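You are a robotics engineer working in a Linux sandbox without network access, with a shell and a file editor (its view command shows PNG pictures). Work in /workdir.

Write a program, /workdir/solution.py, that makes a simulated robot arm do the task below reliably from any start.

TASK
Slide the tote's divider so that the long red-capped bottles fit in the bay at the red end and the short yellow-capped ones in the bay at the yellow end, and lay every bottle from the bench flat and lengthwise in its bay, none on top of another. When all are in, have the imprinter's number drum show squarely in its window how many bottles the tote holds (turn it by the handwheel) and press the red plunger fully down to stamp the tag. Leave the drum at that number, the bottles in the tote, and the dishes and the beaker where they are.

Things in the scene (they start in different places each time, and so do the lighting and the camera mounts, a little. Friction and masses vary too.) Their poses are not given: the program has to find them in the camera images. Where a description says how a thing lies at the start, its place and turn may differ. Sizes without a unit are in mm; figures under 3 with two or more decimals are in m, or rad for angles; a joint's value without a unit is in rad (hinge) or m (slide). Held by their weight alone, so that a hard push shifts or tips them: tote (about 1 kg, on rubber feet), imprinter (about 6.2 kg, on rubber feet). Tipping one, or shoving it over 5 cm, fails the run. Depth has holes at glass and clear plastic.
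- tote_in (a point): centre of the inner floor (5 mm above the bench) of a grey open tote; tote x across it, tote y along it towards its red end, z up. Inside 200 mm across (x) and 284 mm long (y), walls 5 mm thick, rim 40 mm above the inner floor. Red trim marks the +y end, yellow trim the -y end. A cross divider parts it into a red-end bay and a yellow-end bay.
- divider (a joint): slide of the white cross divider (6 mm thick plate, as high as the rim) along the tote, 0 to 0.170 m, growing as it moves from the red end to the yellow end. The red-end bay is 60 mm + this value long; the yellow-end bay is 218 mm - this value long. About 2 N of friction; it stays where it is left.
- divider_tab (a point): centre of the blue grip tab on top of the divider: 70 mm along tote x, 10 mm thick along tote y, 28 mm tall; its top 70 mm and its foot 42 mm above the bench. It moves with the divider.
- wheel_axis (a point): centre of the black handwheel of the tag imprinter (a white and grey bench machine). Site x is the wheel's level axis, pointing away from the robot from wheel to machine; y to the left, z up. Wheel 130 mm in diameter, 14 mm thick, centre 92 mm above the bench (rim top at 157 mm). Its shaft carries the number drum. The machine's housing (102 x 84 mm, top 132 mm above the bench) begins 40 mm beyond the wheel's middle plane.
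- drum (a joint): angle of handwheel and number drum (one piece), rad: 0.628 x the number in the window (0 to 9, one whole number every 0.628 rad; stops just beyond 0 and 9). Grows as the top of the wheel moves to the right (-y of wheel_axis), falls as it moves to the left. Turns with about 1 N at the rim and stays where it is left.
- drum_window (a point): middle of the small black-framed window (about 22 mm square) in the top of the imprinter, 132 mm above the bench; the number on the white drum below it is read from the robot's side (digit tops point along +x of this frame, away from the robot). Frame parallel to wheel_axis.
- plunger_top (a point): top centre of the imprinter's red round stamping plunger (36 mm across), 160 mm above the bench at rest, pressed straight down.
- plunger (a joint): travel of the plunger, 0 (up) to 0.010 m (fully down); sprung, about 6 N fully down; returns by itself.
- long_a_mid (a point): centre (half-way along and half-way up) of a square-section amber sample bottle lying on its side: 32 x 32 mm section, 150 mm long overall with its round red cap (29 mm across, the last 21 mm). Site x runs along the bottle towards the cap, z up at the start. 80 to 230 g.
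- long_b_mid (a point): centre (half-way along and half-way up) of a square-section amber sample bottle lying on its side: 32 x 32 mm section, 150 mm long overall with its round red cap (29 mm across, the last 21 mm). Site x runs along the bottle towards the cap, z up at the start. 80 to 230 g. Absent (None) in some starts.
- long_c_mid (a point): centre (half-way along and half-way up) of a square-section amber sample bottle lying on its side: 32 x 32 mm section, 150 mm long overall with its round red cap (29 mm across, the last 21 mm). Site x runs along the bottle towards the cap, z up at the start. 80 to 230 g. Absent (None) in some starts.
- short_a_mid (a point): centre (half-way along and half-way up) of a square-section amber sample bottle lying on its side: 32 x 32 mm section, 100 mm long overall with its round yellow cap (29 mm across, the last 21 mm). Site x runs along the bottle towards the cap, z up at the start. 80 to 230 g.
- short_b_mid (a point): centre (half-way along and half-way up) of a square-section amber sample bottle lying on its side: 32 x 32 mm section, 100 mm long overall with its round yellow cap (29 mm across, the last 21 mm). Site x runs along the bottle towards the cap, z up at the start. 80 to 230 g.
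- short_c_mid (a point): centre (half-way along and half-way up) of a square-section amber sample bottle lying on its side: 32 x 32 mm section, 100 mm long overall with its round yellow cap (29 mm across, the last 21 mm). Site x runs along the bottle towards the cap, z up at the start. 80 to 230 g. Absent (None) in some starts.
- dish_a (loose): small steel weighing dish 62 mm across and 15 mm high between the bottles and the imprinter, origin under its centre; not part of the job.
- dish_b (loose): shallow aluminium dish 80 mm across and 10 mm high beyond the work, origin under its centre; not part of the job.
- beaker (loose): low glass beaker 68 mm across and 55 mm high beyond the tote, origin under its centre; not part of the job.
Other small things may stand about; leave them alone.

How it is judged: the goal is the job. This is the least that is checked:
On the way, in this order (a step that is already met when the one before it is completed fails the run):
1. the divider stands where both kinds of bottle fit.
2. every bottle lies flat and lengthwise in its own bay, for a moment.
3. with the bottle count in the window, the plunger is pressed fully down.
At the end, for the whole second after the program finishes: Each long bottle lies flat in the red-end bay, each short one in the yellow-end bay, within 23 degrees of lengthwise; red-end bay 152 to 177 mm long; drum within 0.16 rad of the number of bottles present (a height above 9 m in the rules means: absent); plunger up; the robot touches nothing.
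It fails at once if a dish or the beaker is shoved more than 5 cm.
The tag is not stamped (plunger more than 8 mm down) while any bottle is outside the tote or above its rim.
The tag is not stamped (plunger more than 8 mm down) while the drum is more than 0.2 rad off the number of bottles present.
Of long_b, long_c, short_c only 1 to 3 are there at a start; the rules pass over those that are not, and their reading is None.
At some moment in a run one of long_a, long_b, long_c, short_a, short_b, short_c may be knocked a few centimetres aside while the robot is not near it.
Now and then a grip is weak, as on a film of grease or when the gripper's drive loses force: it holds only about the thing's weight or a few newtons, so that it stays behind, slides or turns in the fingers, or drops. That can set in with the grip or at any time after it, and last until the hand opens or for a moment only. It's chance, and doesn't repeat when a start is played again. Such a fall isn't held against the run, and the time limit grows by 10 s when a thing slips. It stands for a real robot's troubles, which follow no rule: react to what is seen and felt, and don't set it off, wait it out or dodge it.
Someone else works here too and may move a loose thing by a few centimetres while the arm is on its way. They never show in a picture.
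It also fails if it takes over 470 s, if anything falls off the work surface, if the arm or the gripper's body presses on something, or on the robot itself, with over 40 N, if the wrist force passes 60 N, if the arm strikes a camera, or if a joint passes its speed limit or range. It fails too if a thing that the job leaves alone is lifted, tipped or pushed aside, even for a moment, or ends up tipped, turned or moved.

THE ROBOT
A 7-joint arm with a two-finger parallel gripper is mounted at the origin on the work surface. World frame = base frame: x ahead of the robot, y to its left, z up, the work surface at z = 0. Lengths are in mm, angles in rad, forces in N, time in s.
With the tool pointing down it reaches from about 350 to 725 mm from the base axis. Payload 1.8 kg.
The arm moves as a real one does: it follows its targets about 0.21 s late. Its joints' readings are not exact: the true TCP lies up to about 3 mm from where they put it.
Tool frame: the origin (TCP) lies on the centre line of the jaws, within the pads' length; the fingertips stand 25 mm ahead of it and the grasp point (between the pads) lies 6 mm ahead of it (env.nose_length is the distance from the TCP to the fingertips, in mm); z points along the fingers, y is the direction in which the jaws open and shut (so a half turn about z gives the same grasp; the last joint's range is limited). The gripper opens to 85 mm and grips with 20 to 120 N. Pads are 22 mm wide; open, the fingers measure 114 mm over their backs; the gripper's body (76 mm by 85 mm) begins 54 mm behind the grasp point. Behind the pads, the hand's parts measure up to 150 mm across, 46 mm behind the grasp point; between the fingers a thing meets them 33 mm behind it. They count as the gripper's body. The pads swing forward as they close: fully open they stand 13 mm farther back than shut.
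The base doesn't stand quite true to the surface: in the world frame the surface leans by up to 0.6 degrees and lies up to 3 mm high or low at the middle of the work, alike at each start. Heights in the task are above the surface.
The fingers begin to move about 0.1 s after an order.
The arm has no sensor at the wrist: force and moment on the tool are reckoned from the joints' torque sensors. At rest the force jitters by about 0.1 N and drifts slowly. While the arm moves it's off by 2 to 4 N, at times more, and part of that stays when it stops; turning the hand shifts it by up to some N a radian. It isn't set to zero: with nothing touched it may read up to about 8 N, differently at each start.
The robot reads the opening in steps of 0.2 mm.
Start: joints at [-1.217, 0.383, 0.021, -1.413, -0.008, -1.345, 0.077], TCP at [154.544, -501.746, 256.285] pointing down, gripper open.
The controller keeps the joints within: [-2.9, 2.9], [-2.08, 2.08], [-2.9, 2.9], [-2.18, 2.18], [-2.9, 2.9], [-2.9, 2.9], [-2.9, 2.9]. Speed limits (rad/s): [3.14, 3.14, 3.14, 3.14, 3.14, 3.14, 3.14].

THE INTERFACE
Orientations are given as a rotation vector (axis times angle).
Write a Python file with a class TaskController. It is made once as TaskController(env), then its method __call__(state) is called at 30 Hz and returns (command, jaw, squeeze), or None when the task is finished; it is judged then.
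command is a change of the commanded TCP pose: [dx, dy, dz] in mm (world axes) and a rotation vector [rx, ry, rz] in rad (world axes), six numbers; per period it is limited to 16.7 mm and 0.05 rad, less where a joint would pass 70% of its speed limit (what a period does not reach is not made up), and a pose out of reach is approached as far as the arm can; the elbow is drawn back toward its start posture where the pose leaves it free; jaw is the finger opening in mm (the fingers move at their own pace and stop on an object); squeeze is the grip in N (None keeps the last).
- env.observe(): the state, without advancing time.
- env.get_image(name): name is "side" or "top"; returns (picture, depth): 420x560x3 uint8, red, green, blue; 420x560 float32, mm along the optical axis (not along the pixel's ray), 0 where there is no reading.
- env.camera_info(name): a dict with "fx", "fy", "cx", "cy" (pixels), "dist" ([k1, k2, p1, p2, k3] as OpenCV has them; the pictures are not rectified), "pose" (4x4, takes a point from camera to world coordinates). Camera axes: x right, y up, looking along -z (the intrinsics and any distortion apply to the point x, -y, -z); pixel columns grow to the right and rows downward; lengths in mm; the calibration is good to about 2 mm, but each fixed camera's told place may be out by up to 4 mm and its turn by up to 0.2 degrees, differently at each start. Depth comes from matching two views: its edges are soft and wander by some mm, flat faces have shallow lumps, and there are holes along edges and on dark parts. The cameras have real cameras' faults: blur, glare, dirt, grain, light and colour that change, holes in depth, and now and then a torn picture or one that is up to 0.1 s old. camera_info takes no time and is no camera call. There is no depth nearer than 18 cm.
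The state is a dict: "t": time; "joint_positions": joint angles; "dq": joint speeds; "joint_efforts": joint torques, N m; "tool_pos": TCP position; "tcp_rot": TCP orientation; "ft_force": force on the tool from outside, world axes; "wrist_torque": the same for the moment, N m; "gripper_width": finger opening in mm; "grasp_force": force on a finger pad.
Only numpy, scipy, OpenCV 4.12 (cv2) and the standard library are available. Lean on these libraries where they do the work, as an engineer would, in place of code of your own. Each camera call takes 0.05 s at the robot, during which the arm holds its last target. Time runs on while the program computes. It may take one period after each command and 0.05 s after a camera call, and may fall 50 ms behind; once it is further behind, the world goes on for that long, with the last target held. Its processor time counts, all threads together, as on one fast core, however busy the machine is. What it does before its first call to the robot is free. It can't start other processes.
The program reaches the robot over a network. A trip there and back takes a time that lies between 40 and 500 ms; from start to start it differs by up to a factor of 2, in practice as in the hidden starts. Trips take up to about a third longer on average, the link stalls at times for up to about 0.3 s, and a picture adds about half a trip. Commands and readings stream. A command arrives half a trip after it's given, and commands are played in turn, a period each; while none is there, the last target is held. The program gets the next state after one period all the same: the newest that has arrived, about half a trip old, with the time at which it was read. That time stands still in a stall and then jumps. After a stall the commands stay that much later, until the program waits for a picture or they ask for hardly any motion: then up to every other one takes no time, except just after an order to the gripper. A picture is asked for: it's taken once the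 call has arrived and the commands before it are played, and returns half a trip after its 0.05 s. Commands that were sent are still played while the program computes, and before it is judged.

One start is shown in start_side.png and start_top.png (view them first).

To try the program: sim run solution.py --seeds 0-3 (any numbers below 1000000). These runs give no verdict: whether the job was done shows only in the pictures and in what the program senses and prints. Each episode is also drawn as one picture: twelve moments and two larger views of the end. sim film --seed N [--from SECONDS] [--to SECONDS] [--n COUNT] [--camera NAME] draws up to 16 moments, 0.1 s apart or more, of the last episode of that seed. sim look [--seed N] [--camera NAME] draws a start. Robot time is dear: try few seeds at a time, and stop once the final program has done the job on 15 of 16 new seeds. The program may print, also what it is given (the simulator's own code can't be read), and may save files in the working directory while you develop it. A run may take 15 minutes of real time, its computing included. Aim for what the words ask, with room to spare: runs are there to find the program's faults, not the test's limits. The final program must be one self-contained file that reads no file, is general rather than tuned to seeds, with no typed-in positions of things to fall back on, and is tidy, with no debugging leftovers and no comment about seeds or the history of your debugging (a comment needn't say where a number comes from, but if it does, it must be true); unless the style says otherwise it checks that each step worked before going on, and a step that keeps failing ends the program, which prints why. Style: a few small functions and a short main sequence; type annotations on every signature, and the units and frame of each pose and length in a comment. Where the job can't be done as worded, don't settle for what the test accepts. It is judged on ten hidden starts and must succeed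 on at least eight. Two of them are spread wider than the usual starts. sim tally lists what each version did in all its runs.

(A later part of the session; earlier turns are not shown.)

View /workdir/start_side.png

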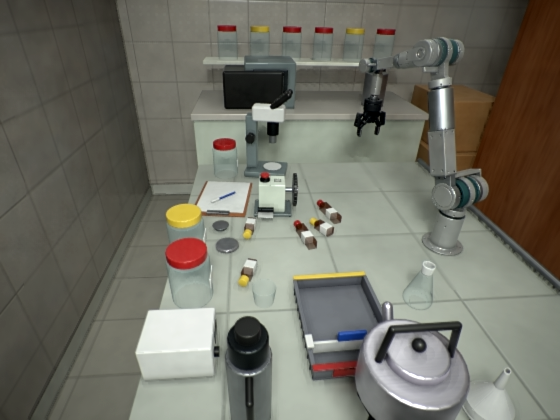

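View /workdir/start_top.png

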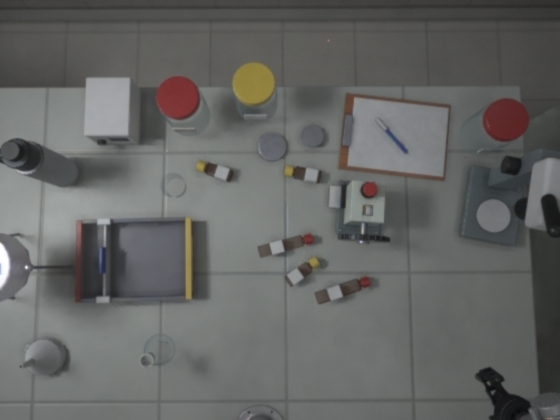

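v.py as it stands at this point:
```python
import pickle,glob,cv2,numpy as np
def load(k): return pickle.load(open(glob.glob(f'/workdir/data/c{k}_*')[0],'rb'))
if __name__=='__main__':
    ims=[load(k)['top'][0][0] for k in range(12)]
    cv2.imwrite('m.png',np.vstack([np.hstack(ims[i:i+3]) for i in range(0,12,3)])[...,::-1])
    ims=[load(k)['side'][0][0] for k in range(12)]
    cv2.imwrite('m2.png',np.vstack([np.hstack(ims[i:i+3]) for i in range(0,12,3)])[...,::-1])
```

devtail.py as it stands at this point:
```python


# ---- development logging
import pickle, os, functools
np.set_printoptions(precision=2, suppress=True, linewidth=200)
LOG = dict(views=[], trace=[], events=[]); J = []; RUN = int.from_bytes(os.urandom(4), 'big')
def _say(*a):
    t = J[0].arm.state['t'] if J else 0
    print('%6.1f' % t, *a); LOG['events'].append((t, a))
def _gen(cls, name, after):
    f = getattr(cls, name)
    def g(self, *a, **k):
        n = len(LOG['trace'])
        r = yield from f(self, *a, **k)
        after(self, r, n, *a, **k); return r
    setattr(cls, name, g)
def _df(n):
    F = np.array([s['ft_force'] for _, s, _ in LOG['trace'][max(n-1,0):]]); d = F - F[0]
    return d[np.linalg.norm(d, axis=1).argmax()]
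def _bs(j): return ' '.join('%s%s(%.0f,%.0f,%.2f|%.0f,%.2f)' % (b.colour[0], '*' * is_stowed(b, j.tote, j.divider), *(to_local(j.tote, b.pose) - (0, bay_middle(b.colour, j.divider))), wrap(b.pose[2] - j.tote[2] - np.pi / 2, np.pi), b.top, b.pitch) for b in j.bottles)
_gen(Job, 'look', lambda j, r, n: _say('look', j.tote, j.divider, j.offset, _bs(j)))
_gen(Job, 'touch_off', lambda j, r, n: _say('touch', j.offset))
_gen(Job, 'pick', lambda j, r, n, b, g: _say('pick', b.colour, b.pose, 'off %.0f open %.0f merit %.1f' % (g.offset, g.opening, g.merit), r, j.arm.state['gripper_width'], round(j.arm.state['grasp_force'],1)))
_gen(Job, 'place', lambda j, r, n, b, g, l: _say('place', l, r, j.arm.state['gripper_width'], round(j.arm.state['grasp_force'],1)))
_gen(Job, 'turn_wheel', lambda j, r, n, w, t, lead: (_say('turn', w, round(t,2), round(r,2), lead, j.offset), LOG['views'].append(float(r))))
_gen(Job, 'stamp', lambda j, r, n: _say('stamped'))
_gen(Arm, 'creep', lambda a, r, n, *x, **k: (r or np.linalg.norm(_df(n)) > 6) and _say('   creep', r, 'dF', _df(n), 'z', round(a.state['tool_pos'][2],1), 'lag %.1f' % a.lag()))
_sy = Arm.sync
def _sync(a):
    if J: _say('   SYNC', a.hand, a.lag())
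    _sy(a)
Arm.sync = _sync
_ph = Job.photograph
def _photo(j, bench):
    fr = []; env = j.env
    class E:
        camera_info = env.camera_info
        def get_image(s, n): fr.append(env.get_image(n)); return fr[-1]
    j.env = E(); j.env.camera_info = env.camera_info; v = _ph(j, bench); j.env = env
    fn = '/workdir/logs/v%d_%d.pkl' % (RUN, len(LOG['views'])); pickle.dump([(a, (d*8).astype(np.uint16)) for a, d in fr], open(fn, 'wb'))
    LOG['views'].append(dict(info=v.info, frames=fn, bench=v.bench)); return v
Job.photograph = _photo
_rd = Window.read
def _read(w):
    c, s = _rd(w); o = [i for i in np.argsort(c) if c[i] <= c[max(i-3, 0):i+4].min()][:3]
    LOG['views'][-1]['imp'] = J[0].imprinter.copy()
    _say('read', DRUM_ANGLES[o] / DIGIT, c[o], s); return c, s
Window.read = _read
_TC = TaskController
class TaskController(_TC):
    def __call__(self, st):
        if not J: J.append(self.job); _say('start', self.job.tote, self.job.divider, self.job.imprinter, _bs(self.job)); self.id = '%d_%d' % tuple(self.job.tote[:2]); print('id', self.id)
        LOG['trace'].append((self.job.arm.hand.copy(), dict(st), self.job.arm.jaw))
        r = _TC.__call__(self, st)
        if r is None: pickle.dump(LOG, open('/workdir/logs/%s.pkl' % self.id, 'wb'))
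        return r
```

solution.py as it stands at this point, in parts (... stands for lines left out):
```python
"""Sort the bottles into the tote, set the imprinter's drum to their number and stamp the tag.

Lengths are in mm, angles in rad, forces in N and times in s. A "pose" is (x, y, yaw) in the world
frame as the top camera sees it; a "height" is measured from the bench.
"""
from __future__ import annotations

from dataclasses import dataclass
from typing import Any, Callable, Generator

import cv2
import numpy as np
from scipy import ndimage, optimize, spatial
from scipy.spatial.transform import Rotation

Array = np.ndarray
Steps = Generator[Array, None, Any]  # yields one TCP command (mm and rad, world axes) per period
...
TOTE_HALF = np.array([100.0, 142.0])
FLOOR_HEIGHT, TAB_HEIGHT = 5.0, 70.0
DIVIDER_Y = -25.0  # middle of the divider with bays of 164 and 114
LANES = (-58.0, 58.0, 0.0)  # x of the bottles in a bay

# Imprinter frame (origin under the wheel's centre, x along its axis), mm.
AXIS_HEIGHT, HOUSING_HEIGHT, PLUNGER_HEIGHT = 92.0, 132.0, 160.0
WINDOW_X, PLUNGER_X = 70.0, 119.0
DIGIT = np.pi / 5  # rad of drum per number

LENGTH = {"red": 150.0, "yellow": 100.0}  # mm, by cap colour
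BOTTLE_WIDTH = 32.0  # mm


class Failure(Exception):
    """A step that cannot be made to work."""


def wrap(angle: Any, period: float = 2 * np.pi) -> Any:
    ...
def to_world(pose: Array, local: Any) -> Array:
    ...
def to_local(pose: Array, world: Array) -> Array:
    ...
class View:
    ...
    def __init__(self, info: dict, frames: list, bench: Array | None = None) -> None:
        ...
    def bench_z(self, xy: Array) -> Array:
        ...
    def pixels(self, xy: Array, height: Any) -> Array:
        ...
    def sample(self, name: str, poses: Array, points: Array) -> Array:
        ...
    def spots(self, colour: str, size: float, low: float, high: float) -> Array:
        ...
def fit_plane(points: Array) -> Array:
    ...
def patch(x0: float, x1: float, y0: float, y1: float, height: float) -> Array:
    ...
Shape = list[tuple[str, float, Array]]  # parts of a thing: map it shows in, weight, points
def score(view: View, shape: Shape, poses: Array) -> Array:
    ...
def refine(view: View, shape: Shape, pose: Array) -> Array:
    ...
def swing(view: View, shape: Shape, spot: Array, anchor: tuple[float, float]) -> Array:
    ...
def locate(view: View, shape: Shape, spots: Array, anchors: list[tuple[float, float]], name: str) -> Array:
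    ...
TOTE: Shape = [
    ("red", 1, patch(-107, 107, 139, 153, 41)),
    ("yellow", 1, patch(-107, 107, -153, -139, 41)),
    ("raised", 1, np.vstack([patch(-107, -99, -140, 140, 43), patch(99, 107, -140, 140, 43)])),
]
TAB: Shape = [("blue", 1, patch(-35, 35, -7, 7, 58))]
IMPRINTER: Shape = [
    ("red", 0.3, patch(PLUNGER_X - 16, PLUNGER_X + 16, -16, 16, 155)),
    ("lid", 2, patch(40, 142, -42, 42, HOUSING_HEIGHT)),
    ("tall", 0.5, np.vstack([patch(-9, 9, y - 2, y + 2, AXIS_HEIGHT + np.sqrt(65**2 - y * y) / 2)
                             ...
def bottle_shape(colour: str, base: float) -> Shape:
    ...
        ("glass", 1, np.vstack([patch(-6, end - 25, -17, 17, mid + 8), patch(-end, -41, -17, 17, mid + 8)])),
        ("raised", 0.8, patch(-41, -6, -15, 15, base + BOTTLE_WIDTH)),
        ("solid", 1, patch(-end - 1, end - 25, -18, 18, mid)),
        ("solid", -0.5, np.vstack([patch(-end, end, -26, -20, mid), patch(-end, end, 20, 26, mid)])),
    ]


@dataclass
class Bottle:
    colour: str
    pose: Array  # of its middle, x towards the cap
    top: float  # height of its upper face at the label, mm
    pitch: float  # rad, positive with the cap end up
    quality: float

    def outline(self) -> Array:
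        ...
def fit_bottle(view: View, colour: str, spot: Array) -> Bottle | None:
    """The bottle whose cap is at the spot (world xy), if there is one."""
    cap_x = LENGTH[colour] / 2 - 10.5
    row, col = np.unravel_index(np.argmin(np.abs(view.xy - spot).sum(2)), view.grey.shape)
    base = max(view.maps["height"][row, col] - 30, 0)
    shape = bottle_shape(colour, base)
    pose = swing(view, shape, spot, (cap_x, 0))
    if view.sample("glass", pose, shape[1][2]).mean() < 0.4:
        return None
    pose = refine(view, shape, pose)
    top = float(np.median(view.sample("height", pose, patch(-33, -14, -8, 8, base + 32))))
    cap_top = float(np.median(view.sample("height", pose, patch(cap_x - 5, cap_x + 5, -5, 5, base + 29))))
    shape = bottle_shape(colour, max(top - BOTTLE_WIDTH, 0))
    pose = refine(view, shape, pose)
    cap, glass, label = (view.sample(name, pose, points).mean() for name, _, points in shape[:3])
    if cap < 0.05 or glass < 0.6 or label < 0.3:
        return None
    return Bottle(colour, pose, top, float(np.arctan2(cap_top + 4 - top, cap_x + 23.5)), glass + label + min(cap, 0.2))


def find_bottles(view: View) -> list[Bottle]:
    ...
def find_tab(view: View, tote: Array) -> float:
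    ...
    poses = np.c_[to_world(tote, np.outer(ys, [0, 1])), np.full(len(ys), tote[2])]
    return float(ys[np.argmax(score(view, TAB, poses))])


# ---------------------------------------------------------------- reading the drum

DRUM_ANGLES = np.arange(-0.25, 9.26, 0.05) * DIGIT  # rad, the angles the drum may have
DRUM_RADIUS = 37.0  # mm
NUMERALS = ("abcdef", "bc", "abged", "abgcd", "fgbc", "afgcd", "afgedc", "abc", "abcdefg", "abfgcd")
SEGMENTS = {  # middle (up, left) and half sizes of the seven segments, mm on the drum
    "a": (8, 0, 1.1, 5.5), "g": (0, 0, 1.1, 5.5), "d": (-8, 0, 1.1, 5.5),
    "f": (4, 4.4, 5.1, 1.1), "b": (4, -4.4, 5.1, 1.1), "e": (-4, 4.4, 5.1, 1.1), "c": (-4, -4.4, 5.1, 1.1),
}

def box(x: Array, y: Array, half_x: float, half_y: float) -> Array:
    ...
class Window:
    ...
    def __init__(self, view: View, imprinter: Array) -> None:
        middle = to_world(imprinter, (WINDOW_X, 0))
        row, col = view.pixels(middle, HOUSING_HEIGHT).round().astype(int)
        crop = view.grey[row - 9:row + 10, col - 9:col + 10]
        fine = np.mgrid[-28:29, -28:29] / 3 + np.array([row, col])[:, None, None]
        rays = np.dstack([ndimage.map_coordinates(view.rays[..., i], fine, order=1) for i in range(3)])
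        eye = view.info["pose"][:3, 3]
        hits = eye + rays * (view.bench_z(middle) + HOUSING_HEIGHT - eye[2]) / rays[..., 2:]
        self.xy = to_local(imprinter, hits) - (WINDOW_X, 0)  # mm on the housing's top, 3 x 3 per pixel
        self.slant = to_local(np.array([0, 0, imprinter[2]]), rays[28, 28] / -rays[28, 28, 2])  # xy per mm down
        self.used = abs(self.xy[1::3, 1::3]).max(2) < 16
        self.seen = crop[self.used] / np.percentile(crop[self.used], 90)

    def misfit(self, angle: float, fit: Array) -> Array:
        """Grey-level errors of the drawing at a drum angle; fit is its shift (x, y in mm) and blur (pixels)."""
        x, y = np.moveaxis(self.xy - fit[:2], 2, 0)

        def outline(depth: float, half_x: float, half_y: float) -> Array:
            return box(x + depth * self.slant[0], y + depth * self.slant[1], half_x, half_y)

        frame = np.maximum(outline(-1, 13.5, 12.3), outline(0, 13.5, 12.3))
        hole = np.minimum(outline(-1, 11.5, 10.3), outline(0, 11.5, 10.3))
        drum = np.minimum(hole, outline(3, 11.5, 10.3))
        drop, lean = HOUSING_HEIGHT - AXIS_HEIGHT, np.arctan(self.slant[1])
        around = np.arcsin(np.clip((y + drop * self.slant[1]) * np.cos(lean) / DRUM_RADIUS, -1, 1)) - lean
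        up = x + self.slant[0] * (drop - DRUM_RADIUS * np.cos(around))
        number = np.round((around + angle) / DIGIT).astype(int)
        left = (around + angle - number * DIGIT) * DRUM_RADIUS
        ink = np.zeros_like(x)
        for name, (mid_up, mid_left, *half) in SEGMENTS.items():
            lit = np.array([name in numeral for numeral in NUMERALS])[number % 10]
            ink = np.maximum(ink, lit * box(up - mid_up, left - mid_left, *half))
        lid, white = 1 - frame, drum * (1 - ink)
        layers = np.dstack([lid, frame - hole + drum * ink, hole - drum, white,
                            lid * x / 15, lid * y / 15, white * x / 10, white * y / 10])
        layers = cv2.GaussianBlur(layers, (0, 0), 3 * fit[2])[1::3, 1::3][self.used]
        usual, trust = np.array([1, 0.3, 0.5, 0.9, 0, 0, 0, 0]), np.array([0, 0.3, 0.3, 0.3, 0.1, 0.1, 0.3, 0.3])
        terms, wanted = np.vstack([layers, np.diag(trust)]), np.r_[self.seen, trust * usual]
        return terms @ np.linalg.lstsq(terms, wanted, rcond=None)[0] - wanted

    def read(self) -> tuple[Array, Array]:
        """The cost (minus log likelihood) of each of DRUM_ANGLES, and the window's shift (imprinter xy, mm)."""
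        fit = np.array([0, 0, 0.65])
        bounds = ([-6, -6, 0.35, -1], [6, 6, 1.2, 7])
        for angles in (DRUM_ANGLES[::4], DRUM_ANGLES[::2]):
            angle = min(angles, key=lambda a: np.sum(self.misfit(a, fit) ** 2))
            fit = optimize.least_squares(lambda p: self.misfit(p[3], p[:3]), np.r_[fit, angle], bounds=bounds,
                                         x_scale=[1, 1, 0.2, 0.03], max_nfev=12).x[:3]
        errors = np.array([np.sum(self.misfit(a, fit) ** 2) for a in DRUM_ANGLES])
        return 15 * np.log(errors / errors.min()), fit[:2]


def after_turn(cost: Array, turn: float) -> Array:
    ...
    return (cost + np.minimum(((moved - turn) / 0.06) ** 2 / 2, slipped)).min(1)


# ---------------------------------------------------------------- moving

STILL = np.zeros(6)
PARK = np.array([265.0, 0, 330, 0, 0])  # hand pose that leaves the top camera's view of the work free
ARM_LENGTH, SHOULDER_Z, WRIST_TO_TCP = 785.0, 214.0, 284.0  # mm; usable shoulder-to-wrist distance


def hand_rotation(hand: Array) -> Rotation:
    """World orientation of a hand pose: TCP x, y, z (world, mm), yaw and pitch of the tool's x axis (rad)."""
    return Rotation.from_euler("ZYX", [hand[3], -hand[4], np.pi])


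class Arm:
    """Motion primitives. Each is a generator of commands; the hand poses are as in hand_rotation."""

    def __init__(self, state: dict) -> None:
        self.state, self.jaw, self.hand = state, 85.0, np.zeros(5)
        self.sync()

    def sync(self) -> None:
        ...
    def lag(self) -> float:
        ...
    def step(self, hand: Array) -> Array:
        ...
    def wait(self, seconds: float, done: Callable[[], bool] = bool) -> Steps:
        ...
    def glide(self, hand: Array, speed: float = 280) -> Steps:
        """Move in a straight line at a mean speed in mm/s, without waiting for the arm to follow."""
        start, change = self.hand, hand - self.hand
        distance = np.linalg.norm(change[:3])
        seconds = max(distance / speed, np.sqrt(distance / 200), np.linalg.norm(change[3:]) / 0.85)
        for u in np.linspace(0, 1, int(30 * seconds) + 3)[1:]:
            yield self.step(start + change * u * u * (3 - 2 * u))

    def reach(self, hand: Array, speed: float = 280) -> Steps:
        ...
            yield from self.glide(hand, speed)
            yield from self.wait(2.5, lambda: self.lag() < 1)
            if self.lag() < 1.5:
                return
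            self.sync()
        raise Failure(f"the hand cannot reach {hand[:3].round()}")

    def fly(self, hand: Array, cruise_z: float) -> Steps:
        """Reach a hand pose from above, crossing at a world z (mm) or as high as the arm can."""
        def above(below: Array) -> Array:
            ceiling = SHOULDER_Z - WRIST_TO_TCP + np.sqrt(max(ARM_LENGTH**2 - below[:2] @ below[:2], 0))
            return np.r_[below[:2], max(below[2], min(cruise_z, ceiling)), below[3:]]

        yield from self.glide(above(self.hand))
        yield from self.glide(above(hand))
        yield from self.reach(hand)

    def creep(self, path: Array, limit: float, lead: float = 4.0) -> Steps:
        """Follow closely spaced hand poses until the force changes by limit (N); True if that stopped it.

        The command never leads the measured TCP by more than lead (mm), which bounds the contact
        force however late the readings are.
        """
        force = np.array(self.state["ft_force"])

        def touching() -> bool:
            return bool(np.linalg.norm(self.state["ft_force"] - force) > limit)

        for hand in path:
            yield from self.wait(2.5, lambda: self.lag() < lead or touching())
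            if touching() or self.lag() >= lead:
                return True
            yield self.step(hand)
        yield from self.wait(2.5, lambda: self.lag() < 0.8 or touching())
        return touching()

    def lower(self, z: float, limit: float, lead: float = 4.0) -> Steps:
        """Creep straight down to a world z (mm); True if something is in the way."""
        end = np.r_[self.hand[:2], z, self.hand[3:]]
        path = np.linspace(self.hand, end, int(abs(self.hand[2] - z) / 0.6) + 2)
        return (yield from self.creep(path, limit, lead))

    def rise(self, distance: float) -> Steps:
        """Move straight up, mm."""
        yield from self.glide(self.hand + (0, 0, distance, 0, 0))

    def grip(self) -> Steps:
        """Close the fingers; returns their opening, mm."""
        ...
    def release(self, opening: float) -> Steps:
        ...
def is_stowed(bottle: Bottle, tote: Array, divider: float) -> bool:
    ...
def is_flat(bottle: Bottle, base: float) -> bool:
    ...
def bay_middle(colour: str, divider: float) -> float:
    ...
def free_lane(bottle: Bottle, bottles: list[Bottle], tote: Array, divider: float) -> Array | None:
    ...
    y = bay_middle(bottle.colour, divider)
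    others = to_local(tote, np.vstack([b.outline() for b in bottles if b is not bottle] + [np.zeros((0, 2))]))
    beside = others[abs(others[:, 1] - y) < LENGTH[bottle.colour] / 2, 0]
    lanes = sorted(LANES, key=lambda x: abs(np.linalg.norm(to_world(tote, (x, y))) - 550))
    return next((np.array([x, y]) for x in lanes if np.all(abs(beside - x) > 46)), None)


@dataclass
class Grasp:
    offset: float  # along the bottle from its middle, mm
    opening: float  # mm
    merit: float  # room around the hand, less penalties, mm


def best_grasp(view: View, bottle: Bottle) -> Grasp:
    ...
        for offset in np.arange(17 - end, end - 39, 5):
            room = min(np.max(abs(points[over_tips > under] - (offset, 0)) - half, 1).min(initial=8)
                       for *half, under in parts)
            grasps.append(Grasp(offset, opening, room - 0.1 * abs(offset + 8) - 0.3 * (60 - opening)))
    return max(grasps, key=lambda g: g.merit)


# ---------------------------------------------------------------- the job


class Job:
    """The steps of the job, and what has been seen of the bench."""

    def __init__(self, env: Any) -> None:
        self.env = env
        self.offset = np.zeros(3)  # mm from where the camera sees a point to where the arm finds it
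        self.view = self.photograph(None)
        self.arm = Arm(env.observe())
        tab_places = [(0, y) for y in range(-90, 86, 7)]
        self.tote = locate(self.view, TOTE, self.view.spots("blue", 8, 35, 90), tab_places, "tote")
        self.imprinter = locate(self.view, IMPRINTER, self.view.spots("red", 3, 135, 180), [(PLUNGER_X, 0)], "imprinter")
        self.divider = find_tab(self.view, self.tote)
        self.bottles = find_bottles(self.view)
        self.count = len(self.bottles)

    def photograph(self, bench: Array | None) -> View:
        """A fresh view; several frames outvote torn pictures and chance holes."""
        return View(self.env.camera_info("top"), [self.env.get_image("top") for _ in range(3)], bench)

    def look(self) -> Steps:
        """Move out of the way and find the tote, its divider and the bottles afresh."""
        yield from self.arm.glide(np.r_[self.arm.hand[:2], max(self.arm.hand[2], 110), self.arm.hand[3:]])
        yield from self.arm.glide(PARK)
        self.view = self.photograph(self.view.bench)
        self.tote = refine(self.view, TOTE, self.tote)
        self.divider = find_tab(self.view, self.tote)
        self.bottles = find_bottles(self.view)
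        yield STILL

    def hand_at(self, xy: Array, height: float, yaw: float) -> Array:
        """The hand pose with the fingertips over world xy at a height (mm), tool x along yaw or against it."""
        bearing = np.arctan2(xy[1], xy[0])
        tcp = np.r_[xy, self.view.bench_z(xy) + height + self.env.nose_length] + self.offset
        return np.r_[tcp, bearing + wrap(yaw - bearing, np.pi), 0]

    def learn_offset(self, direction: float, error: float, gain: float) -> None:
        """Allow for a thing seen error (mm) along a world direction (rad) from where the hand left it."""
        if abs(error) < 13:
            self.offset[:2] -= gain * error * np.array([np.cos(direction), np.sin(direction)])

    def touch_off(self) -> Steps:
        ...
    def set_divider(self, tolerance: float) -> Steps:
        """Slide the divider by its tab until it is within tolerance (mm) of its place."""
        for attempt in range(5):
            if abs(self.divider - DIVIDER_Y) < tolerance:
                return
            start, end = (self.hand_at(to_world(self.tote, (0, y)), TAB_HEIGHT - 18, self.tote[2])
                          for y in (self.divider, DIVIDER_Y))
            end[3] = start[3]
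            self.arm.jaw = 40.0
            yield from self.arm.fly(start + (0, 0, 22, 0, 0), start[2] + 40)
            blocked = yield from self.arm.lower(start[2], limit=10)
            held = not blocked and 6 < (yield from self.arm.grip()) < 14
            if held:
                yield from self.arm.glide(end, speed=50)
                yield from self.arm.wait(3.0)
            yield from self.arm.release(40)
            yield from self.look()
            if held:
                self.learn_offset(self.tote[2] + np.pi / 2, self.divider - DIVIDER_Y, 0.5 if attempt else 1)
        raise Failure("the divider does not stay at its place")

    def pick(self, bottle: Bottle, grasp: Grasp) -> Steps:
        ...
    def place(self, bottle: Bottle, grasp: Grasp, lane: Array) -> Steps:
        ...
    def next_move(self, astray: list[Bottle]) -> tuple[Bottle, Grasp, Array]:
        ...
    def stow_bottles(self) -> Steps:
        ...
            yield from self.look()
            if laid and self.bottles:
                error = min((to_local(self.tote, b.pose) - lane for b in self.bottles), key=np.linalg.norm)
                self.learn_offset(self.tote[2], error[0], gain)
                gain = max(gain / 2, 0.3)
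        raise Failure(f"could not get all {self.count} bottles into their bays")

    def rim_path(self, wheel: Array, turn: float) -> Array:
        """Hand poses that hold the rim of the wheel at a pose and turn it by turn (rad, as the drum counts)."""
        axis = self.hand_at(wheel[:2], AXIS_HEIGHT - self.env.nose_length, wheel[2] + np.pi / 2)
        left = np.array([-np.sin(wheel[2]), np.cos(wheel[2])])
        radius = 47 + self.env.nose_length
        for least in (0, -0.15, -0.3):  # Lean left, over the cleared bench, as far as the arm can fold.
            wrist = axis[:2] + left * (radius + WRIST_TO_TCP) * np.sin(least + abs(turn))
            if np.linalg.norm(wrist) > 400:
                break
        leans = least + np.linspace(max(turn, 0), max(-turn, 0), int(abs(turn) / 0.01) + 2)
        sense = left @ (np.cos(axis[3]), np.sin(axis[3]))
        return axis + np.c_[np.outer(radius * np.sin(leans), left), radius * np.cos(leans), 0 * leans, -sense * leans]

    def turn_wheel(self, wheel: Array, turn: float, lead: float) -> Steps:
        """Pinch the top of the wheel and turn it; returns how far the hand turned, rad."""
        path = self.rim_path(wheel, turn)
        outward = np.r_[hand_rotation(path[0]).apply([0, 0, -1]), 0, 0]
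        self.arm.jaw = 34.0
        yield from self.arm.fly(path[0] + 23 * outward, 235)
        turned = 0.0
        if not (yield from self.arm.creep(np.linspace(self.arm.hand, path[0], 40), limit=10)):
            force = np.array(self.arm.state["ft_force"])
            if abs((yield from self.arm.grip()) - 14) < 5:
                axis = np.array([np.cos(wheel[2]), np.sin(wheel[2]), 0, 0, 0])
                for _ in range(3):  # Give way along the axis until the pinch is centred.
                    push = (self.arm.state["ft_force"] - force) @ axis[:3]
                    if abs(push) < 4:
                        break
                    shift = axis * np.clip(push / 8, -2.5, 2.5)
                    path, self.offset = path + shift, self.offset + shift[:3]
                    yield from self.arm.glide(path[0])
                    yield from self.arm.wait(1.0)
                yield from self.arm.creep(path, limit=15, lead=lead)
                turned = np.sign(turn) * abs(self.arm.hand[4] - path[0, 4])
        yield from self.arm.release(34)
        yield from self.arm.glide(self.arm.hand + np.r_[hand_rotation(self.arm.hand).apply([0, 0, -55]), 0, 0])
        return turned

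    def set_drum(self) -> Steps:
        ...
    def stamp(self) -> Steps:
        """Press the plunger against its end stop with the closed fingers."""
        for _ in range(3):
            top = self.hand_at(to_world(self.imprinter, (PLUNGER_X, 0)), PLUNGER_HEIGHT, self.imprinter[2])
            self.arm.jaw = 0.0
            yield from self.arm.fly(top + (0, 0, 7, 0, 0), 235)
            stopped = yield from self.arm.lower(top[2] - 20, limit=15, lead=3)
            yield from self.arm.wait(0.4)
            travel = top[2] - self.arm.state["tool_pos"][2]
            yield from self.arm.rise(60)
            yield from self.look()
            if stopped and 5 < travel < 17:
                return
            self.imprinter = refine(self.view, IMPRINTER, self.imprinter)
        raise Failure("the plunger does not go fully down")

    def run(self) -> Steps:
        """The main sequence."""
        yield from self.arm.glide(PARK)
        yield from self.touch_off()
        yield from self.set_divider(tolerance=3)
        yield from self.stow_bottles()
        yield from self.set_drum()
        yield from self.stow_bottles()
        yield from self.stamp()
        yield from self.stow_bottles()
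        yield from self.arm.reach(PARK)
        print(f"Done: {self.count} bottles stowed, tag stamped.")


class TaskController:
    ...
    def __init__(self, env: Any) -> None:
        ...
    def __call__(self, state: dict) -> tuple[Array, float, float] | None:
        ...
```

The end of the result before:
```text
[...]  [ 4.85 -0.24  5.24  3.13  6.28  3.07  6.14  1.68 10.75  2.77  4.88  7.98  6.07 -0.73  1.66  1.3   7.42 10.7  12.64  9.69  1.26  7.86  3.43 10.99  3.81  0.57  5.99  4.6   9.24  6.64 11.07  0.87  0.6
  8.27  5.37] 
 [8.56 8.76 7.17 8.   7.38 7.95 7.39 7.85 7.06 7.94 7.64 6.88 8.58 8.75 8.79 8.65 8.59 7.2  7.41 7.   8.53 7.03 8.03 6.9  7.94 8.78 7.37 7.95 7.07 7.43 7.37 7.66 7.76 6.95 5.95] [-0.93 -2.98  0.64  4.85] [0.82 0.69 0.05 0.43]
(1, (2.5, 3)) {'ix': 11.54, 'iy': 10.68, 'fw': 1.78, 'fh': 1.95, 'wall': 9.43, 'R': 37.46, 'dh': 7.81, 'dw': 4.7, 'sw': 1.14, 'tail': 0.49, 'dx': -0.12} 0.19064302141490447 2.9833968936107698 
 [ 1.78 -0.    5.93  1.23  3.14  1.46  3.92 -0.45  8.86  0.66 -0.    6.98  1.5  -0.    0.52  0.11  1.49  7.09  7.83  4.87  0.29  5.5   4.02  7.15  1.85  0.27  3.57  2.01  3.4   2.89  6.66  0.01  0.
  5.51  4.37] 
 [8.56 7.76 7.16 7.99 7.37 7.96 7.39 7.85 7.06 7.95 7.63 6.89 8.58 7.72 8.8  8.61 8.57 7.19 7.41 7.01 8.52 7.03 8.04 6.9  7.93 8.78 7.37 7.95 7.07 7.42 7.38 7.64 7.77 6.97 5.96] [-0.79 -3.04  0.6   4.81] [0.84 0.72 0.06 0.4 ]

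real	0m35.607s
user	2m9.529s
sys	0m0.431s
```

```bash
cd /workdir; python3 - <<'E'
s=open('solution.py').read()
def rep(a,b):
    global s
    assert s.count(a)==1,(s.count(a),a); s=s.replace(a,b)
def between(a,b,new):
    global s
    i=s.index(a);j=s.index(b,i); s=s[:i]+new+s[j:]
rep("import dataclass\n","import dataclass, replace\n")
between("DRUM_RADIUS = 37.0","def box(",'''DRUM_RADIUS = 38.0  # mm
NUMERALS = ("abcdef", "bc", "abged", "abgcd", "fgbc", "afgcd", "afgedc", "abc", "abcdefg", "abfgcd")
SEGMENTS = {  # middle (up, left) and half sizes of the seven segments, mm on the drum
    "a": (7.7, 0, 1.1, 5.7), "g": (0, 0, 1.1, 5.7), "d": (-7.7, 0, 1.1, 5.7),
    "f": (3.85, 4.6, 5, 1.1), "b": (3.85, -4.6, 5, 1.1), "e": (-3.85, 4.6, 5, 1.1), "c": (-3.85, -4.6, 5, 1.1),
}


''')
between("        self.seen = crop[self.used]","        drop, lean",'''        self.seen = crop[self.used] / np.percentile(crop[self.used], 90)
        gaps = spatial.distance.squareform(spatial.distance.pdist(self.xy[1::3, 1::3][self.used]))
        shadows = np.eye(len(gaps)) + 10 * np.exp(-(gaps / 7) ** 2 / 2)  # covariance of grain plus soft shadows
        self.whiten = np.linalg.inv(np.linalg.cholesky(shadows))

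    def misfit(self, angle: float, fit: Array) -> Array:
        """Grey-level errors of the drawing at a drum angle; fit is its shift (x, y in mm) and blur (pixels)."""
        x, y = np.moveaxis(self.xy - fit[:2], 2, 0)
        x_top, y_top = x - self.slant[0], y - self.slant[1]  # on the frame, which stands 1 mm proud
        frame = np.maximum(box(x, y, 13.1, 12.2), box(x_top, y_top, 13.1, 12.2))
        drum = np.minimum(box(x, y, 11.7, 10.8), box(x_top, y_top, 11.7, 10.8))
''')
between("        lid, white = 1 - frame","        return terms @",'''        white = drum * (1 - ink)
        layers = np.dstack([1 - frame, frame - white, white, white * y / 10])  # housing, black, white, its shading
        layers = cv2.GaussianBlur(layers, (0, 0), 3 * fit[2])[1::3, 1::3][self.used]
        usual, trust = np.array([1, 0.3, 0.9, 0]), np.array([0.1, 0.3, 0.3, 0.3])
        terms = np.vstack([self.whiten @ layers, np.diag(trust)])
        wanted = np.r_[self.whiten @ self.seen, trust * usual]
''')
rep('''        fit = np.array([0, 0, 0.65])
''','''        shifts = [np.array([x, y, 0.7]) for x in range(-4, 5) for y in range(-5, 6)]
        fit = min(shifts, key=lambda f: np.sum(self.misfit(7.4 * DIGIT, f) ** 2))  # The window is blank there.
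''')
rep("bounds = ([-6, -6, 0.35, -1], [6, 6, 1.2, 7])","bounds = ([-8, -8, 0.35, -1], [8, 8, 1.2, 7])")

between("    def fly(self","    def creep(",'''    def fly(self, hand: Array, cruise_z: float) -> Steps:
        """Come down on a hand pose from above, crossing at a world z (mm) or as high as the arm can."""
        def above(below: Array) -> Array:
            ceiling = SHOULDER_Z - WRIST_TO_TCP + np.sqrt(max(ARM_LENGTH**2 - below[:2] @ below[:2], 0))
            return np.r_[below[:2], max(below[2], min(cruise_z, ceiling)), below[3:]]

        yield from self.glide(above(self.hand))
        yield from self.glide(above(hand))
        yield from self.reach(hand)

    def drag(self, hand: Array) -> Steps:
        """Move level against friction, making up for the arm's sideways give, then ease off."""
        for _ in range(3):
            short = hand[:2] - self.state["tool_pos"][:2]
            if np.linalg.norm(short) < 1.5 or self.lag() > 20:
                break
            yield from self.glide(np.r_[self.hand[:2] + short, hand[2:]], speed=60)
            yield from self.wait(1.3)
        yield from self.glide(np.r_[self.state["tool_pos"][:2], hand[2:]])

''')
between("@dataclass\nclass Grasp","# ---------------------------------------------------------------- the job",'''def obstacles(view: View, bottle: Bottle) -> Array:
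    """World x, y and height above the grasping fingertips (mm) of what stands around a bottle."""
    x, y = np.moveaxis(abs(to_local(bottle.pose, view.xy)), 2, 0)
    height = cv2.medianBlur((view.maps["height"] + 35 * view.maps["glass"]).astype(np.float32), 3)
    over_tips = height - (bottle.top - 21)
    near = (x < 290) & (y < 130) & ((x > LENGTH[bottle.colour] / 2 + 7) | (y > 23)) & (over_tips > 1)
    return np.c_[view.xy[near], over_tips[near]]


def room(around: Array, pose: Array, boxes: list[tuple[float, float, float]]) -> float:
    """Least gap (mm, up to 8) from obstacles to boxes at a pose, each (half x, half y, underside over the tips)."""
    local = abs(to_local(pose, around))
    return min(np.max(local[around[:, 2] > under] - half, 1).min(initial=8) for *half, under in boxes)


def hand_boxes(opening: float) -> list[tuple[float, float, float]]:
    """Fingers, their links and the gripper's body at an opening (mm), as boxes for room()."""
    return [(11, opening / 2 + 14.5, 0), (20, opening / 2 + 33, 38), (45, opening / 2 + 45, 65)]


@dataclass
class Grasp:
    offset: float  # along the bottle from its middle, mm
    opening: float  # mm
    room: float  # around the hand, mm


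def best_grasp(around: Array, bottle: Bottle) -> Grasp:
    """A wide grasp near the bottle's centre of mass, as far as the obstacles allow."""
    end = LENGTH[bottle.colour] / 2
    around = around[np.linalg.norm(around[:, :2] - bottle.pose[:2], axis=1) < 150]
    grasps = [Grasp(x, opening, room(around, np.r_[to_world(bottle.pose, (x, 0)), bottle.pose[2]], hand_boxes(opening)))
              for opening in (60, 52, 44) for x in np.arange(17 - end, end - 37, 5)]
    return max(grasps, key=lambda g: g.room - 0.1 * abs(g.offset + 8) + 0.3 * g.opening)


def best_push(around: Array, bottle: Bottle) -> tuple[Array, Array]:
    """Start and end (world xy, mm) of a push on one end of a hemmed-in bottle that frees it for a grasp."""
    half, pushes = LENGTH[bottle.colour] / 2, []
    for sign, distance, veer, aside in product((-1, 1), (40, 70, 110, 160), (0, -0.3, 0.3), (0, -6, 6)):
        start = np.array([-sign * (half + 19), aside])
        path = to_world(bottle.pose, np.linspace(start, start + (sign * (distance + 11), veer * distance), 4))
        sideways = np.clip(veer * distance, -30, 30)  # of the pushed end; the other end keeps to its line
        after = np.r_[to_world(bottle.pose, (sign * distance, sideways / 2)), bottle.pose[2] - sign * sideways / 2 / half]
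        ahead = np.r_[to_world(bottle.pose, (sign * (half + distance / 2 + 8), 0)), bottle.pose[2]]
        free = min(room(around, ahead, [(distance / 2, 13, 0)]),
                   *(room(around, np.r_[xy, bottle.pose[2]], hand_boxes(0)) for xy in path))
        if free > -3 and np.all(abs(np.linalg.norm(path, axis=1) - 565) < 195):
            gain = best_grasp(around, replace(bottle, pose=after)).room
            pushes.append((gain + min(free, 4) - 0.03 * distance - 5 * abs(veer) - 0.1 * abs(aside), path[0], path[-1]))
    if not pushes:
        raise Failure(f"a {bottle.colour}-capped bottle can be neither grasped nor pushed free")
    return max(pushes, key=lambda push: push[0])[1:]


def side_strip(info: dict, picture: Array, points: Array) -> Array:
    """How warm the colours in a side picture are at world points (mm)."""
    seen = ((points - info["pose"][:3, 3]) @ info["pose"][:3, :3]) * (1, -1, -1)
    lens = np.array([[info["fx"], 0, info["cx"]], [0, info["fy"], info["cy"]], [0, 0, 1]])
    col, row = cv2.projectPoints(seen, np.zeros(3), np.zeros(3), lens, np.asarray(info["dist"]))[0][:, 0].T
    rgb = cv2.GaussianBlur(picture.astype(np.float32), (0, 0), 1)
    return ndimage.map_coordinates((rgb[..., 0] - rgb[..., 2]) / (rgb.sum(2) + 30), [row, col], order=1)


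''')
rep("from typing","from itertools import product\nfrom typing")
rep('''        self.count = len(self.bottles)

''','''        self.count = len(self.bottles)
        self.side_picture: Array | None = None  # taken with the latest view
        self.missed: list[Array] = []  # poses of the bottles whose grasp was blocked

''')
rep('''    def look(self) -> Steps:''','''    def look(self, side: bool = False) -> Steps:''')
rep('''        self.view = self.photograph(self.view.bench)
''','''        self.side_picture = self.env.get_image("side")[0] if side else None
        self.view = self.photograph(self.view.bench)
''')
between("    def hand_at(","    def learn_offset",'''    def hand_at(self, xy: Array, height: float, yaw: float, near: float | None = None) -> Array:
        """The hand pose with the fingertips over world xy at a height (mm) and tool x along yaw or against it.

        Of the two it takes the one nearer the yaw near, if given and within the last joint's range.
        """
        bearing = np.arctan2(xy[1], xy[0])
        if near is None or abs(near + wrap(yaw - near, np.pi) - bearing) > 2.35:
            near = bearing
        tcp = np.r_[xy, self.view.bench_z(xy) + height + self.env.nose_length] + self.offset
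        return np.r_[tcp, near + wrap(yaw - near, np.pi), 0]

''')
between("            if held:\n                yield from self.arm.glide(end","        raise Failure(\"the divider",'''            if held:
                yield from self.arm.drag(end)
            left_at = to_local(self.tote, self.arm.state["tool_pos"] - self.offset)[1]
            yield from self.arm.release(40)
            yield from self.look(side=True)
            if held:
                self.learn_offset(self.tote[2] + np.pi / 2, self.divider - left_at, 0.5 if attempt else 1)
''')
between("    def pick(","    def rim_path",'''    def has_moved(self, bottle: Bottle) -> bool:
        """Whether the side camera shows a change at the bottle's place since the latest view."""
        if self.side_picture is None:
            return False
        end = LENGTH[bottle.colour] / 2 + 12
        xy = to_world(bottle.pose, patch(-end, end, -24, 24, 0))
        points, info = np.c_[xy, self.view.bench_z(xy) + bottle.top - 8], self.env.camera_info("side")
        before = side_strip(info, self.side_picture, points)
        return all(np.corrcoef(before, side_strip(info, self.env.get_image("side")[0], points))[0, 1] < 0.75
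                   for _ in range(2))

    def base_under(self, bottle: Bottle) -> float:
        """Height (mm) of the floor at a bottle's place: the tote's or the bench."""
        return FLOOR_HEIGHT * np.all(abs(to_local(self.tote, bottle.pose)) < TOTE_HALF)

    def grasp_pose(self, bottle: Bottle, grasp: Grasp) -> Array:
        """The hand pose for a grasp, tilted with the bottle if that is propped on something."""
        base = self.base_under(bottle)
        pitch = 0 if is_flat(bottle, base) else np.clip(bottle.pitch, -0.5, 0.5)
        top = bottle.top + np.tan(pitch) * (grasp.offset - LABEL_X) if pitch else base + BOTTLE_WIDTH
        xy = to_world(bottle.pose, (grasp.offset, 0))
        hand = self.hand_at(xy, top - 22, bottle.pose[2], near=self.tote[2] + np.pi / 2)
        hand[4] = pitch * np.cos(hand[3] - bottle.pose[2])
        return hand

    def pick(self, bottle: Bottle, grasp: Grasp, hand: Array) -> Steps:
        """From above the hand pose, go down and grip a bottle; True if it is between the fingers."""
        in_the_open = grasp.room > 6 and is_flat(bottle, 0) and not self.base_under(bottle)
        yield from self.arm.reach(hand + (0, 0, 26 if in_the_open else 42, 0, 0))
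        if (yield from self.arm.lower(hand[2], limit=10)):
            self.missed.append(bottle.pose)
            return False
        return abs((yield from self.arm.grip()) - BOTTLE_WIDTH) < 5

    def place(self, bottle: Bottle, grasp: Grasp, lane: Array) -> Steps:
        """Take the gripped bottle to lane (tote xy, mm); True if it stayed in the hand and went all the way down."""
        along = grasp.offset * np.cos(self.arm.hand[3] - bottle.pose[2])  # mm along tool x
        hand = self.hand_at(to_world(self.tote, lane), FLOOR_HEIGHT + 12, self.tote[2] + np.pi / 2, self.arm.hand[3])
        hand[:2] += along * np.array([np.cos(hand[3]), np.sin(hand[3])])
        yield from self.arm.fly(hand + (0, 0, 48, 0, 0), hand[2] + 85)
        if self.arm.state["gripper_width"] < BOTTLE_WIDTH - 8:
            return False
        return not (yield from self.arm.lower(hand[2], limit=12, lead=10))

    def move_bottle(self, bottle: Bottle, grasp: Grasp, lane: Array) -> Steps:
        """One try at laying a bottle at lane (tote xy, mm), and a look at the outcome."""
        hand = self.grasp_pose(bottle, grasp)
        self.arm.jaw = grasp.opening
        yield from self.arm.fly(hand + (0, 0, 100, 0, 0), CRUISE_Z)
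        moved = self.has_moved(bottle)
        laid = not moved and (yield from self.pick(bottle, grasp, hand)) and (yield from self.place(bottle, grasp, lane))
        if self.arm.jaw == 0:
            yield from self.arm.release(max(self.arm.state["gripper_width"], BOTTLE_WIDTH) + 11)
        yield from self.arm.rise_to(110 if laid else CRUISE_Z)
        yield from self.look(side=not moved)  # A bottle that the side camera cannot see must not block the job.
        if laid and self.bottles:
            error = min((to_local(self.tote, b.pose) - lane for b in self.bottles), key=np.linalg.norm)
            self.learn_offset(self.tote[2], error[0], 0.7)

    def push_free(self, bottle: Bottle) -> Steps:
        """Push a hemmed-in bottle along with the closed fingers."""
        start, end = (self.hand_at(xy, self.base_under(bottle) + 11, bottle.pose[2])
                      for xy in best_push(obstacles(self.view, bottle), bottle))
        end[3] = start[3]
        self.arm.jaw = 0.0
        yield from self.arm.fly(start + (0, 0, 42, 0, 0), CRUISE_Z)
        if not (yield from self.arm.lower(start[2], limit=10)):
            yield from self.arm.creep(np.linspace(start, end, int(np.linalg.norm(end - start)) + 2), limit=12, lead=15)
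            yield from self.arm.glide(self.arm.hand + 10 * (start - end) / np.linalg.norm(end - start))
        yield from self.arm.rise_to(CRUISE_Z)
        yield from self.look(side=True)

    def plan_move(self, bottle: Bottle) -> tuple[float, Bottle, Grasp, Array | None]:
        """How good a choice a bottle is for the next move, with its grasp and its lane."""
        grasp = best_grasp(obstacles(self.view, bottle), bottle)
        grasp.room -= 5 * sum(np.linalg.norm(pose[:2] - bottle.pose[:2]) < 6 for pose in self.missed)
        on_top = bottle.top > FLOOR_HEIGHT + BOTTLE_WIDTH + 9
        along_tote = abs(np.sin(bottle.pose[2] - self.tote[2]))  # Such a one suffers least from an error in the offset.
        merit = min(grasp.room, 6) + 10 * (grasp.room >= 0) + 10 * on_top + 4 * along_tote
        return merit, bottle, grasp, free_lane(bottle, self.bottles, self.tote, self.divider)

    def next_move(self, astray: list[Bottle]) -> tuple[Bottle, Grasp, Array]:
        """The bottle to move next, its grasp and its lane; a stowed one if it takes up two lanes."""
        off_lane = [b for b in self.bottles if min(abs(to_local(self.tote, b.pose)[0] - x) for x in LANES) > 7]
        for bottles in (astray, off_lane):
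            if moves := [move for move in map(self.plan_move, bottles) if move[3] is not None]:
                return max(moves, key=lambda move: move[0])[1:]
        raise Failure("there is no room left in the tote")

    def stow_bottles(self) -> Steps:
        """Move bottles until all are seen lying in their bays."""
        for _ in range(14):
            yield from self.set_divider(tolerance=4.5)
            self.count = max(self.count, len(self.bottles))
            astray = [b for b in self.bottles if not is_stowed(b, self.tote, self.divider)]
            if astray:
                bottle, grasp, lane = self.next_move(astray)
                yield from self.move_bottle(bottle, grasp, lane) if grasp.room >= 0 else self.push_free(bottle)
            elif len(self.bottles) < self.count:
                yield from self.look()
            else:
                return
        raise Failure(f"could not get all {self.count} bottles into their bays")

''')
between("    def turn_wheel","    def stamp",'''    def turn_wheel(self, turn: float) -> Steps:
        """Pinch the top of the wheel and turn it by turn (rad); returns how far the hand turned, rad."""
        path = self.rim_path(turn)
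        self.arm.jaw = 34.0
        yield from self.arm.fly(backed_off(path[0], 23), CRUISE_Z + 15)
        blocked = yield from self.arm.creep(np.linspace(self.arm.hand, path[0], 40), limit=10)
        if not blocked and abs((yield from self.arm.grip()) - WHEEL_THICKNESS) < 5:
            axis = np.array([np.cos(self.imprinter[2]), np.sin(self.imprinter[2]), 0])
            pull = axis * ((self.arm.state["tool_pos"] - path[0, :3]) @ axis)  # The pinch centres the hand on the wheel.
            self.offset += pull
            yield from self.arm.creep(path + np.r_[pull, 0, 0], limit=15, lead=10)
        turned = np.sign(turn) * abs(self.arm.hand[4] - path[0, 4])
        yield from self.arm.release(34)
        yield from self.arm.glide(backed_off(self.arm.hand, 55))
        return turned

    def set_drum(self) -> Steps:
        """Turn the drum by at most one number at a time until the readings agree that it shows the count."""
        goal, cost = self.count * DIGIT, np.zeros(len(DRUM_ANGLES))
        for _ in range(12):
            self.imprinter = refine(self.view, IMPRINTER, self.imprinter)
            reading, shift = Window(self.view, self.imprinter).read()
            self.imprinter[:2] = to_world(self.imprinter, shift)
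            cost = cost + reading - (cost + reading).min()
            angle, plausible = DRUM_ANGLES[cost.argmin()], DRUM_ANGLES[cost < 4]
            if abs(angle - goal) < 0.07 and np.all(abs(plausible - goal) < 0.3):
                return
            aims = (round(angle / DIGIT) + np.array([-1, 0, 1])) * DIGIT
            aim = min((a for a in aims if 0.07 < abs(a - angle) < 1.2 * DIGIT), key=lambda a: abs(a - goal))
            cost = after_turn(cost, (yield from self.turn_wheel(aim - angle)))
            yield from self.look()
        raise Failure(f"could not make the drum show {self.count}")

''')
rep('''    def rim_path(self, wheel: Array, turn: float) -> Array:
        """Hand poses that hold the rim of the wheel at a pose and turn it by turn (rad, as the drum counts)."""
''','''    def rim_path(self, turn: float) -> Array:
        """Hand poses that hold the rim of the wheel and turn it by turn (rad, as the drum counts)."""
        wheel = self.imprinter
''')
between("    def rise(self","    def grip(",'''    def rise_to(self, z: float) -> Steps:
        """Move straight up to a world z (mm), or as high as the arm can."""
        yield from self.glide(raised(self.hand, z))

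''')
between("        def above(below","        yield from self.reach(hand)",'''        yield from self.rise_to(cruise_z)
        yield from self.glide(raised(hand, cruise_z))
''')
rep('''class Arm:''','''def raised(hand: Array, z: float) -> Array:
    """A hand pose lifted to a world z (mm), or as far as the arm reaches there."""
    ceiling = SHOULDER_Z - WRIST_TO_TCP + np.sqrt(max(ARM_LENGTH**2 - hand[:2] @ hand[:2], 0))
    return np.r_[hand[:2], max(hand[2], min(z, ceiling)), hand[3:]]


def backed_off(hand: Array, distance: float) -> Array:
    """A hand pose drawn back along its fingers, mm."""
    return hand + np.r_[hand_rotation(hand).apply([0, 0, -distance]), 0, 0]


class Arm:''')
rep("ARM_LENGTH, SHOULDER_Z","CRUISE_Z = 220.0  # world z of the TCP (mm) at which the fingers clear the imprinter\nARM_LENGTH, SHOULDER_Z")
rep("        yield from self.arm.glide(np.r_[self.arm.hand[:2], max(self.arm.hand[2], 110), self.arm.hand[3:]])\n","        yield from self.arm.rise_to(110)\n")
rep("top + (0, 0, 7, 0, 0), 235)","top + (0, 0, 7, 0, 0), CRUISE_Z + 15)")
rep("yield from self.arm.rise(60)","yield from self.arm.rise_to(CRUISE_Z + 15)")
rep('''        yield from self.arm.glide(PARK)
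        yield from self.touch_off()''','''        yield from self.arm.reach(PARK)
        yield from self.touch_off()''')
rep("BOTTLE_WIDTH = 32.0  # mm","BOTTLE_WIDTH = 32.0  # mm\nLABEL_X = -23.5  # middle of the 35 mm label, from the bottle's middle towards its cap, mm")
rep("cap_x + 23.5","cap_x - LABEL_X")
rep("DIGIT = np.pi","WHEEL_THICKNESS = 14.0\nDIGIT = np.pi")
rep('''        start, change = self.hand, hand - self.hand
''','''        start, change = self.hand, hand - self.hand
''')
open('solution.py','w').write(s)
s=open('devtail.py').read()
rep("lambda j, r, n: _say('look'","lambda j, r, n, side=0: _say('look'")
rep("lambda j, r, n, b, g: _say('pick'","lambda j, r, n, b, g, h: _say('pick'"); rep("merit %.1f","room %.1f"); rep("g.merit","g.room")
rep("lambda j, r, n, w, t, lead: (_say('turn', w, round(t,2), round(r,2), lead,","lambda j, r, n, t: (_say('turn', j.imprinter, round(t,2), round(r,2),")
rep("_sy = Arm.sync","""_gen(Job, 'push_free', lambda j, r, n, b: _say('PUSHED', b.colour, b.pose))
_hm = Job.has_moved; _cc = np.corrcoef
def _moved(j, b):
    cs = []
    def cc(*a): r = _cc(*a); cs.append(round(float(r[0,1]),2)); return r
    np.corrcoef = cc; r = _hm(j, b); np.corrcoef = _cc
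    (r or not cs or cs[0] < .9) and _say('   MOVED' if r else '   still', cs); return r
Job.has_moved = _moved
_sy = Arm.sync""")
open('devtail.py','w').write(s)
E
cat > t4.py <<'E'
from v import *; from solution import *; import time,glob,sys
np.set_printoptions(precision=2,suppress=True,linewidth=200)
def lv(v): return View(v['info'],[(a,d.astype(np.float32)/8) for a,d in pickle.load(open(v['frames'],'rb'))],v['bench'])
if __name__=='__main__':
  L=pickle.load(open('logs/415_269.pkl','rb')); V=lv(L['views'][4])
  for b in find_bottles(V):
    t=time.process_time(); a=obstacles(V,b); print(b.colour,b.pose,len(a),best_grasp(a,b)); 
    try: print(best_push(a,b),time.process_time()-t)
    except Failure as e: print(e)
  for k in range(32):
    D=load(k);V=View(D['info']['top'],D['top'][:3]); I=locate(V,IMPRINTER,V.spots('red',3,135,180),[(PLUNGER_X,0)],'i')
    t=time.process_time(); c,s=Window(V,I).read(); t=time.process_time()-t;  o = [i for i in np.argsort(c) if c[i] <= c[max(i-3, 0):i+4].min()][:3]
    B=find_bottles(V)
    print(k,DRUM_ANGLES[o]/DIGIT,c[o],s,round(t,2),len(B),[(int(g.offset),g.opening,round(float(g.room))) for b in B for g in [best_grasp(obstacles(V,b),b)] if g.room<8 or g.opening<60 or g.offset!=-8])
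E
OMP_NUM_THREADS=1 OPENBLAS_NUM_THREADS=1 python3 t4.py
```

```text
yellow [478.64 185.54   1.59] 3383 Grasp(offset=np.float64(-8.0), opening=44, room=np.float64(3.520681263684409))
a yellow-capped bottle can be neither grasped nor pushed free
red [414.53 324.82   1.61] 6631 Grasp(offset=np.float64(-18.0), opening=52, room=np.float64(5.717813480858645))
a red-capped bottle can be neither grasped nor pushed free
red [472.37 330.44   1.61] 5795 Grasp(offset=np.float64(-23.0), opening=44, room=np.float64(4.339518565526383))
a red-capped bottle can be neither grasped nor pushed free
yellow [479.98 101.79  -2.9 ] 6934 Grasp(offset=np.float64(-18.0), opening=60, room=np.float64(-10.972459083464965))
(array([548.43, 112.38]), array([438.76,  51.54])) 0.5551074840000001
0 [8.55 6.55 0.55] [0.   4.54 5.29] [-2.16 -2.89] 0.35 6 [(17, 60, 8)]
1 [7.75 8.75 2.75] [0.   0.29 0.4 ] [-0.98 -2.52] 0.36 6 []
2 [7.15 1.15 0.15] [ 0.    5.19 11.31] [-1.5  -3.06] 0.35 4 []
3 [8. 6. 9.] [0.   3.42 5.58] [-1.9  -3.51] 0.34 4 [(7, 60, 8), (-8, 44, 7)]
4 [7.35 3.4  1.35] [0.   5.8  5.89] [-1.09 -2.57] 0.35 4 []
5 [7.95 8.95 5.95] [0.   3.31 4.07] [ 0.55 -2.91] 0.36 5 [(-48, 60, 8)]
6 [7.4 1.4 0.4] [0.   5.81 7.6 ] [ 0.21 -1.79] 0.35 6 [(12, 60, 8)]
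7 [ 7.85 -0.15  8.85] [0.   2.2  6.58] [-2.   -2.66] 0.35 6 [(2, 60, 8), (-18, 60, 8), (12, 60, 7), (2, 60, 8)]
8 [7.05 1.05 3.05] [ 0.   10.53 14.63] [-0.37 -2.85] 0.35 4 [(-13, 60, 8)]
9 [ 7.95 -0.05  5.95] [0.   2.63 4.29] [-1.07 -3.17] 0.33 6 []
10 [7.65 2.65 8.65] [0.   5.59 6.45] [-1.35 -3.54] 0.36 5 [(27, 60, 8), (7, 60, 8)]
11 [ 6.9   0.85 -0.15] [ 0.    8.96 13.12] [-0.85 -3.49] 0.34 6 []
12 [8.6 2.6 6.6] [0.   6.91 8.64] [ 1.14 -3.9 ] 0.35 6 [(-33, 60, 8)]
13 [7.75 8.75 2.75] [0.   0.73 1.59] [-0.09 -3.21] 0.35 6 []
14 [8.8 7.8 2.8] [0.   0.98 2.71] [-1.92 -2.96] 0.35 5 []
15 [8.65 2.65 7.65] [0.   1.28 2.72] [-0.9  -2.39] 0.35 4 [(-18, 60, 8)]
16 [8.6 6.6 0.6] [0.   7.88 9.21] [-0.41 -3.76] 0.36 6 []
17 [7.2 1.2 3.2] [ 0.   10.4  12.51] [-0.13 -2.81] 0.35 5 []
18 [7.4 1.4 3.4] [ 0.   12.61 12.8 ] [-0.28 -3.72] 0.36 4 [(2, 60, 8), (7, 60, 8)]
19 [7. 1. 3.] [ 0.    9.42 12.81] [-2.09 -3.22] 0.36 4 [(7, 60, 8)]
20 [8.55 6.5  0.55] [0.   2.35 3.63] [-2.01 -3.05] 0.37 4 []
21 [7.05 1.05 3.05] [0.   7.52 9.24] [-1.72 -2.91] 0.34 5 []
22 [8.05 6.05 3.05] [0.   3.83 6.64] [ 1.01 -3.38] 0.34 6 []
23 [6.9 0.9 2.9] [ 0.  10.8 16.1] [-1.77 -3.19] 0.35 4 []
24 [7.95 8.95 5.95] [0.   4.46 4.94] [-0.38 -4.08] 0.34 5 [(12, 60, -6)]
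25 [8.8 2.8 7.8] [0.   0.69 2.09] [-0.95 -4.2 ] 0.33 6 []
26 [7.35 1.4  3.4 ] [0.   6.04 7.6 ] [-3.33 -2.19] 0.35 6 [(32, 60, 8), (7, 52, 8)]
27 [ 7.95  8.95 -0.05] [0.   4.87 5.18] [-0.37 -3.  ] 0.33 6 [(-18, 60, 8), (-23, 52, 8)]
28 [7.05 1.05 0.05] [ 0.    8.77 13.55] [-0.03 -2.68] 0.35 5 [(2, 60, 8), (-28, 60, 8), (-28, 60, 8)]
29 [7.45 3.45 1.4 ] [0.   6.51 7.19] [-1.32 -1.27] 0.34 6 []
30 [7.35 1.4  3.4 ] [ 0.   10.95 11.6 ] [-1.22 -3.84] 0.36 4 []
31 [7.65 8.65 2.65] [0.   0.82 0.9 ] [-0.52 -3.67] 0.36 5 [(7, 60, 8), (-8, 60, 6), (-18, 52, 8)]
```

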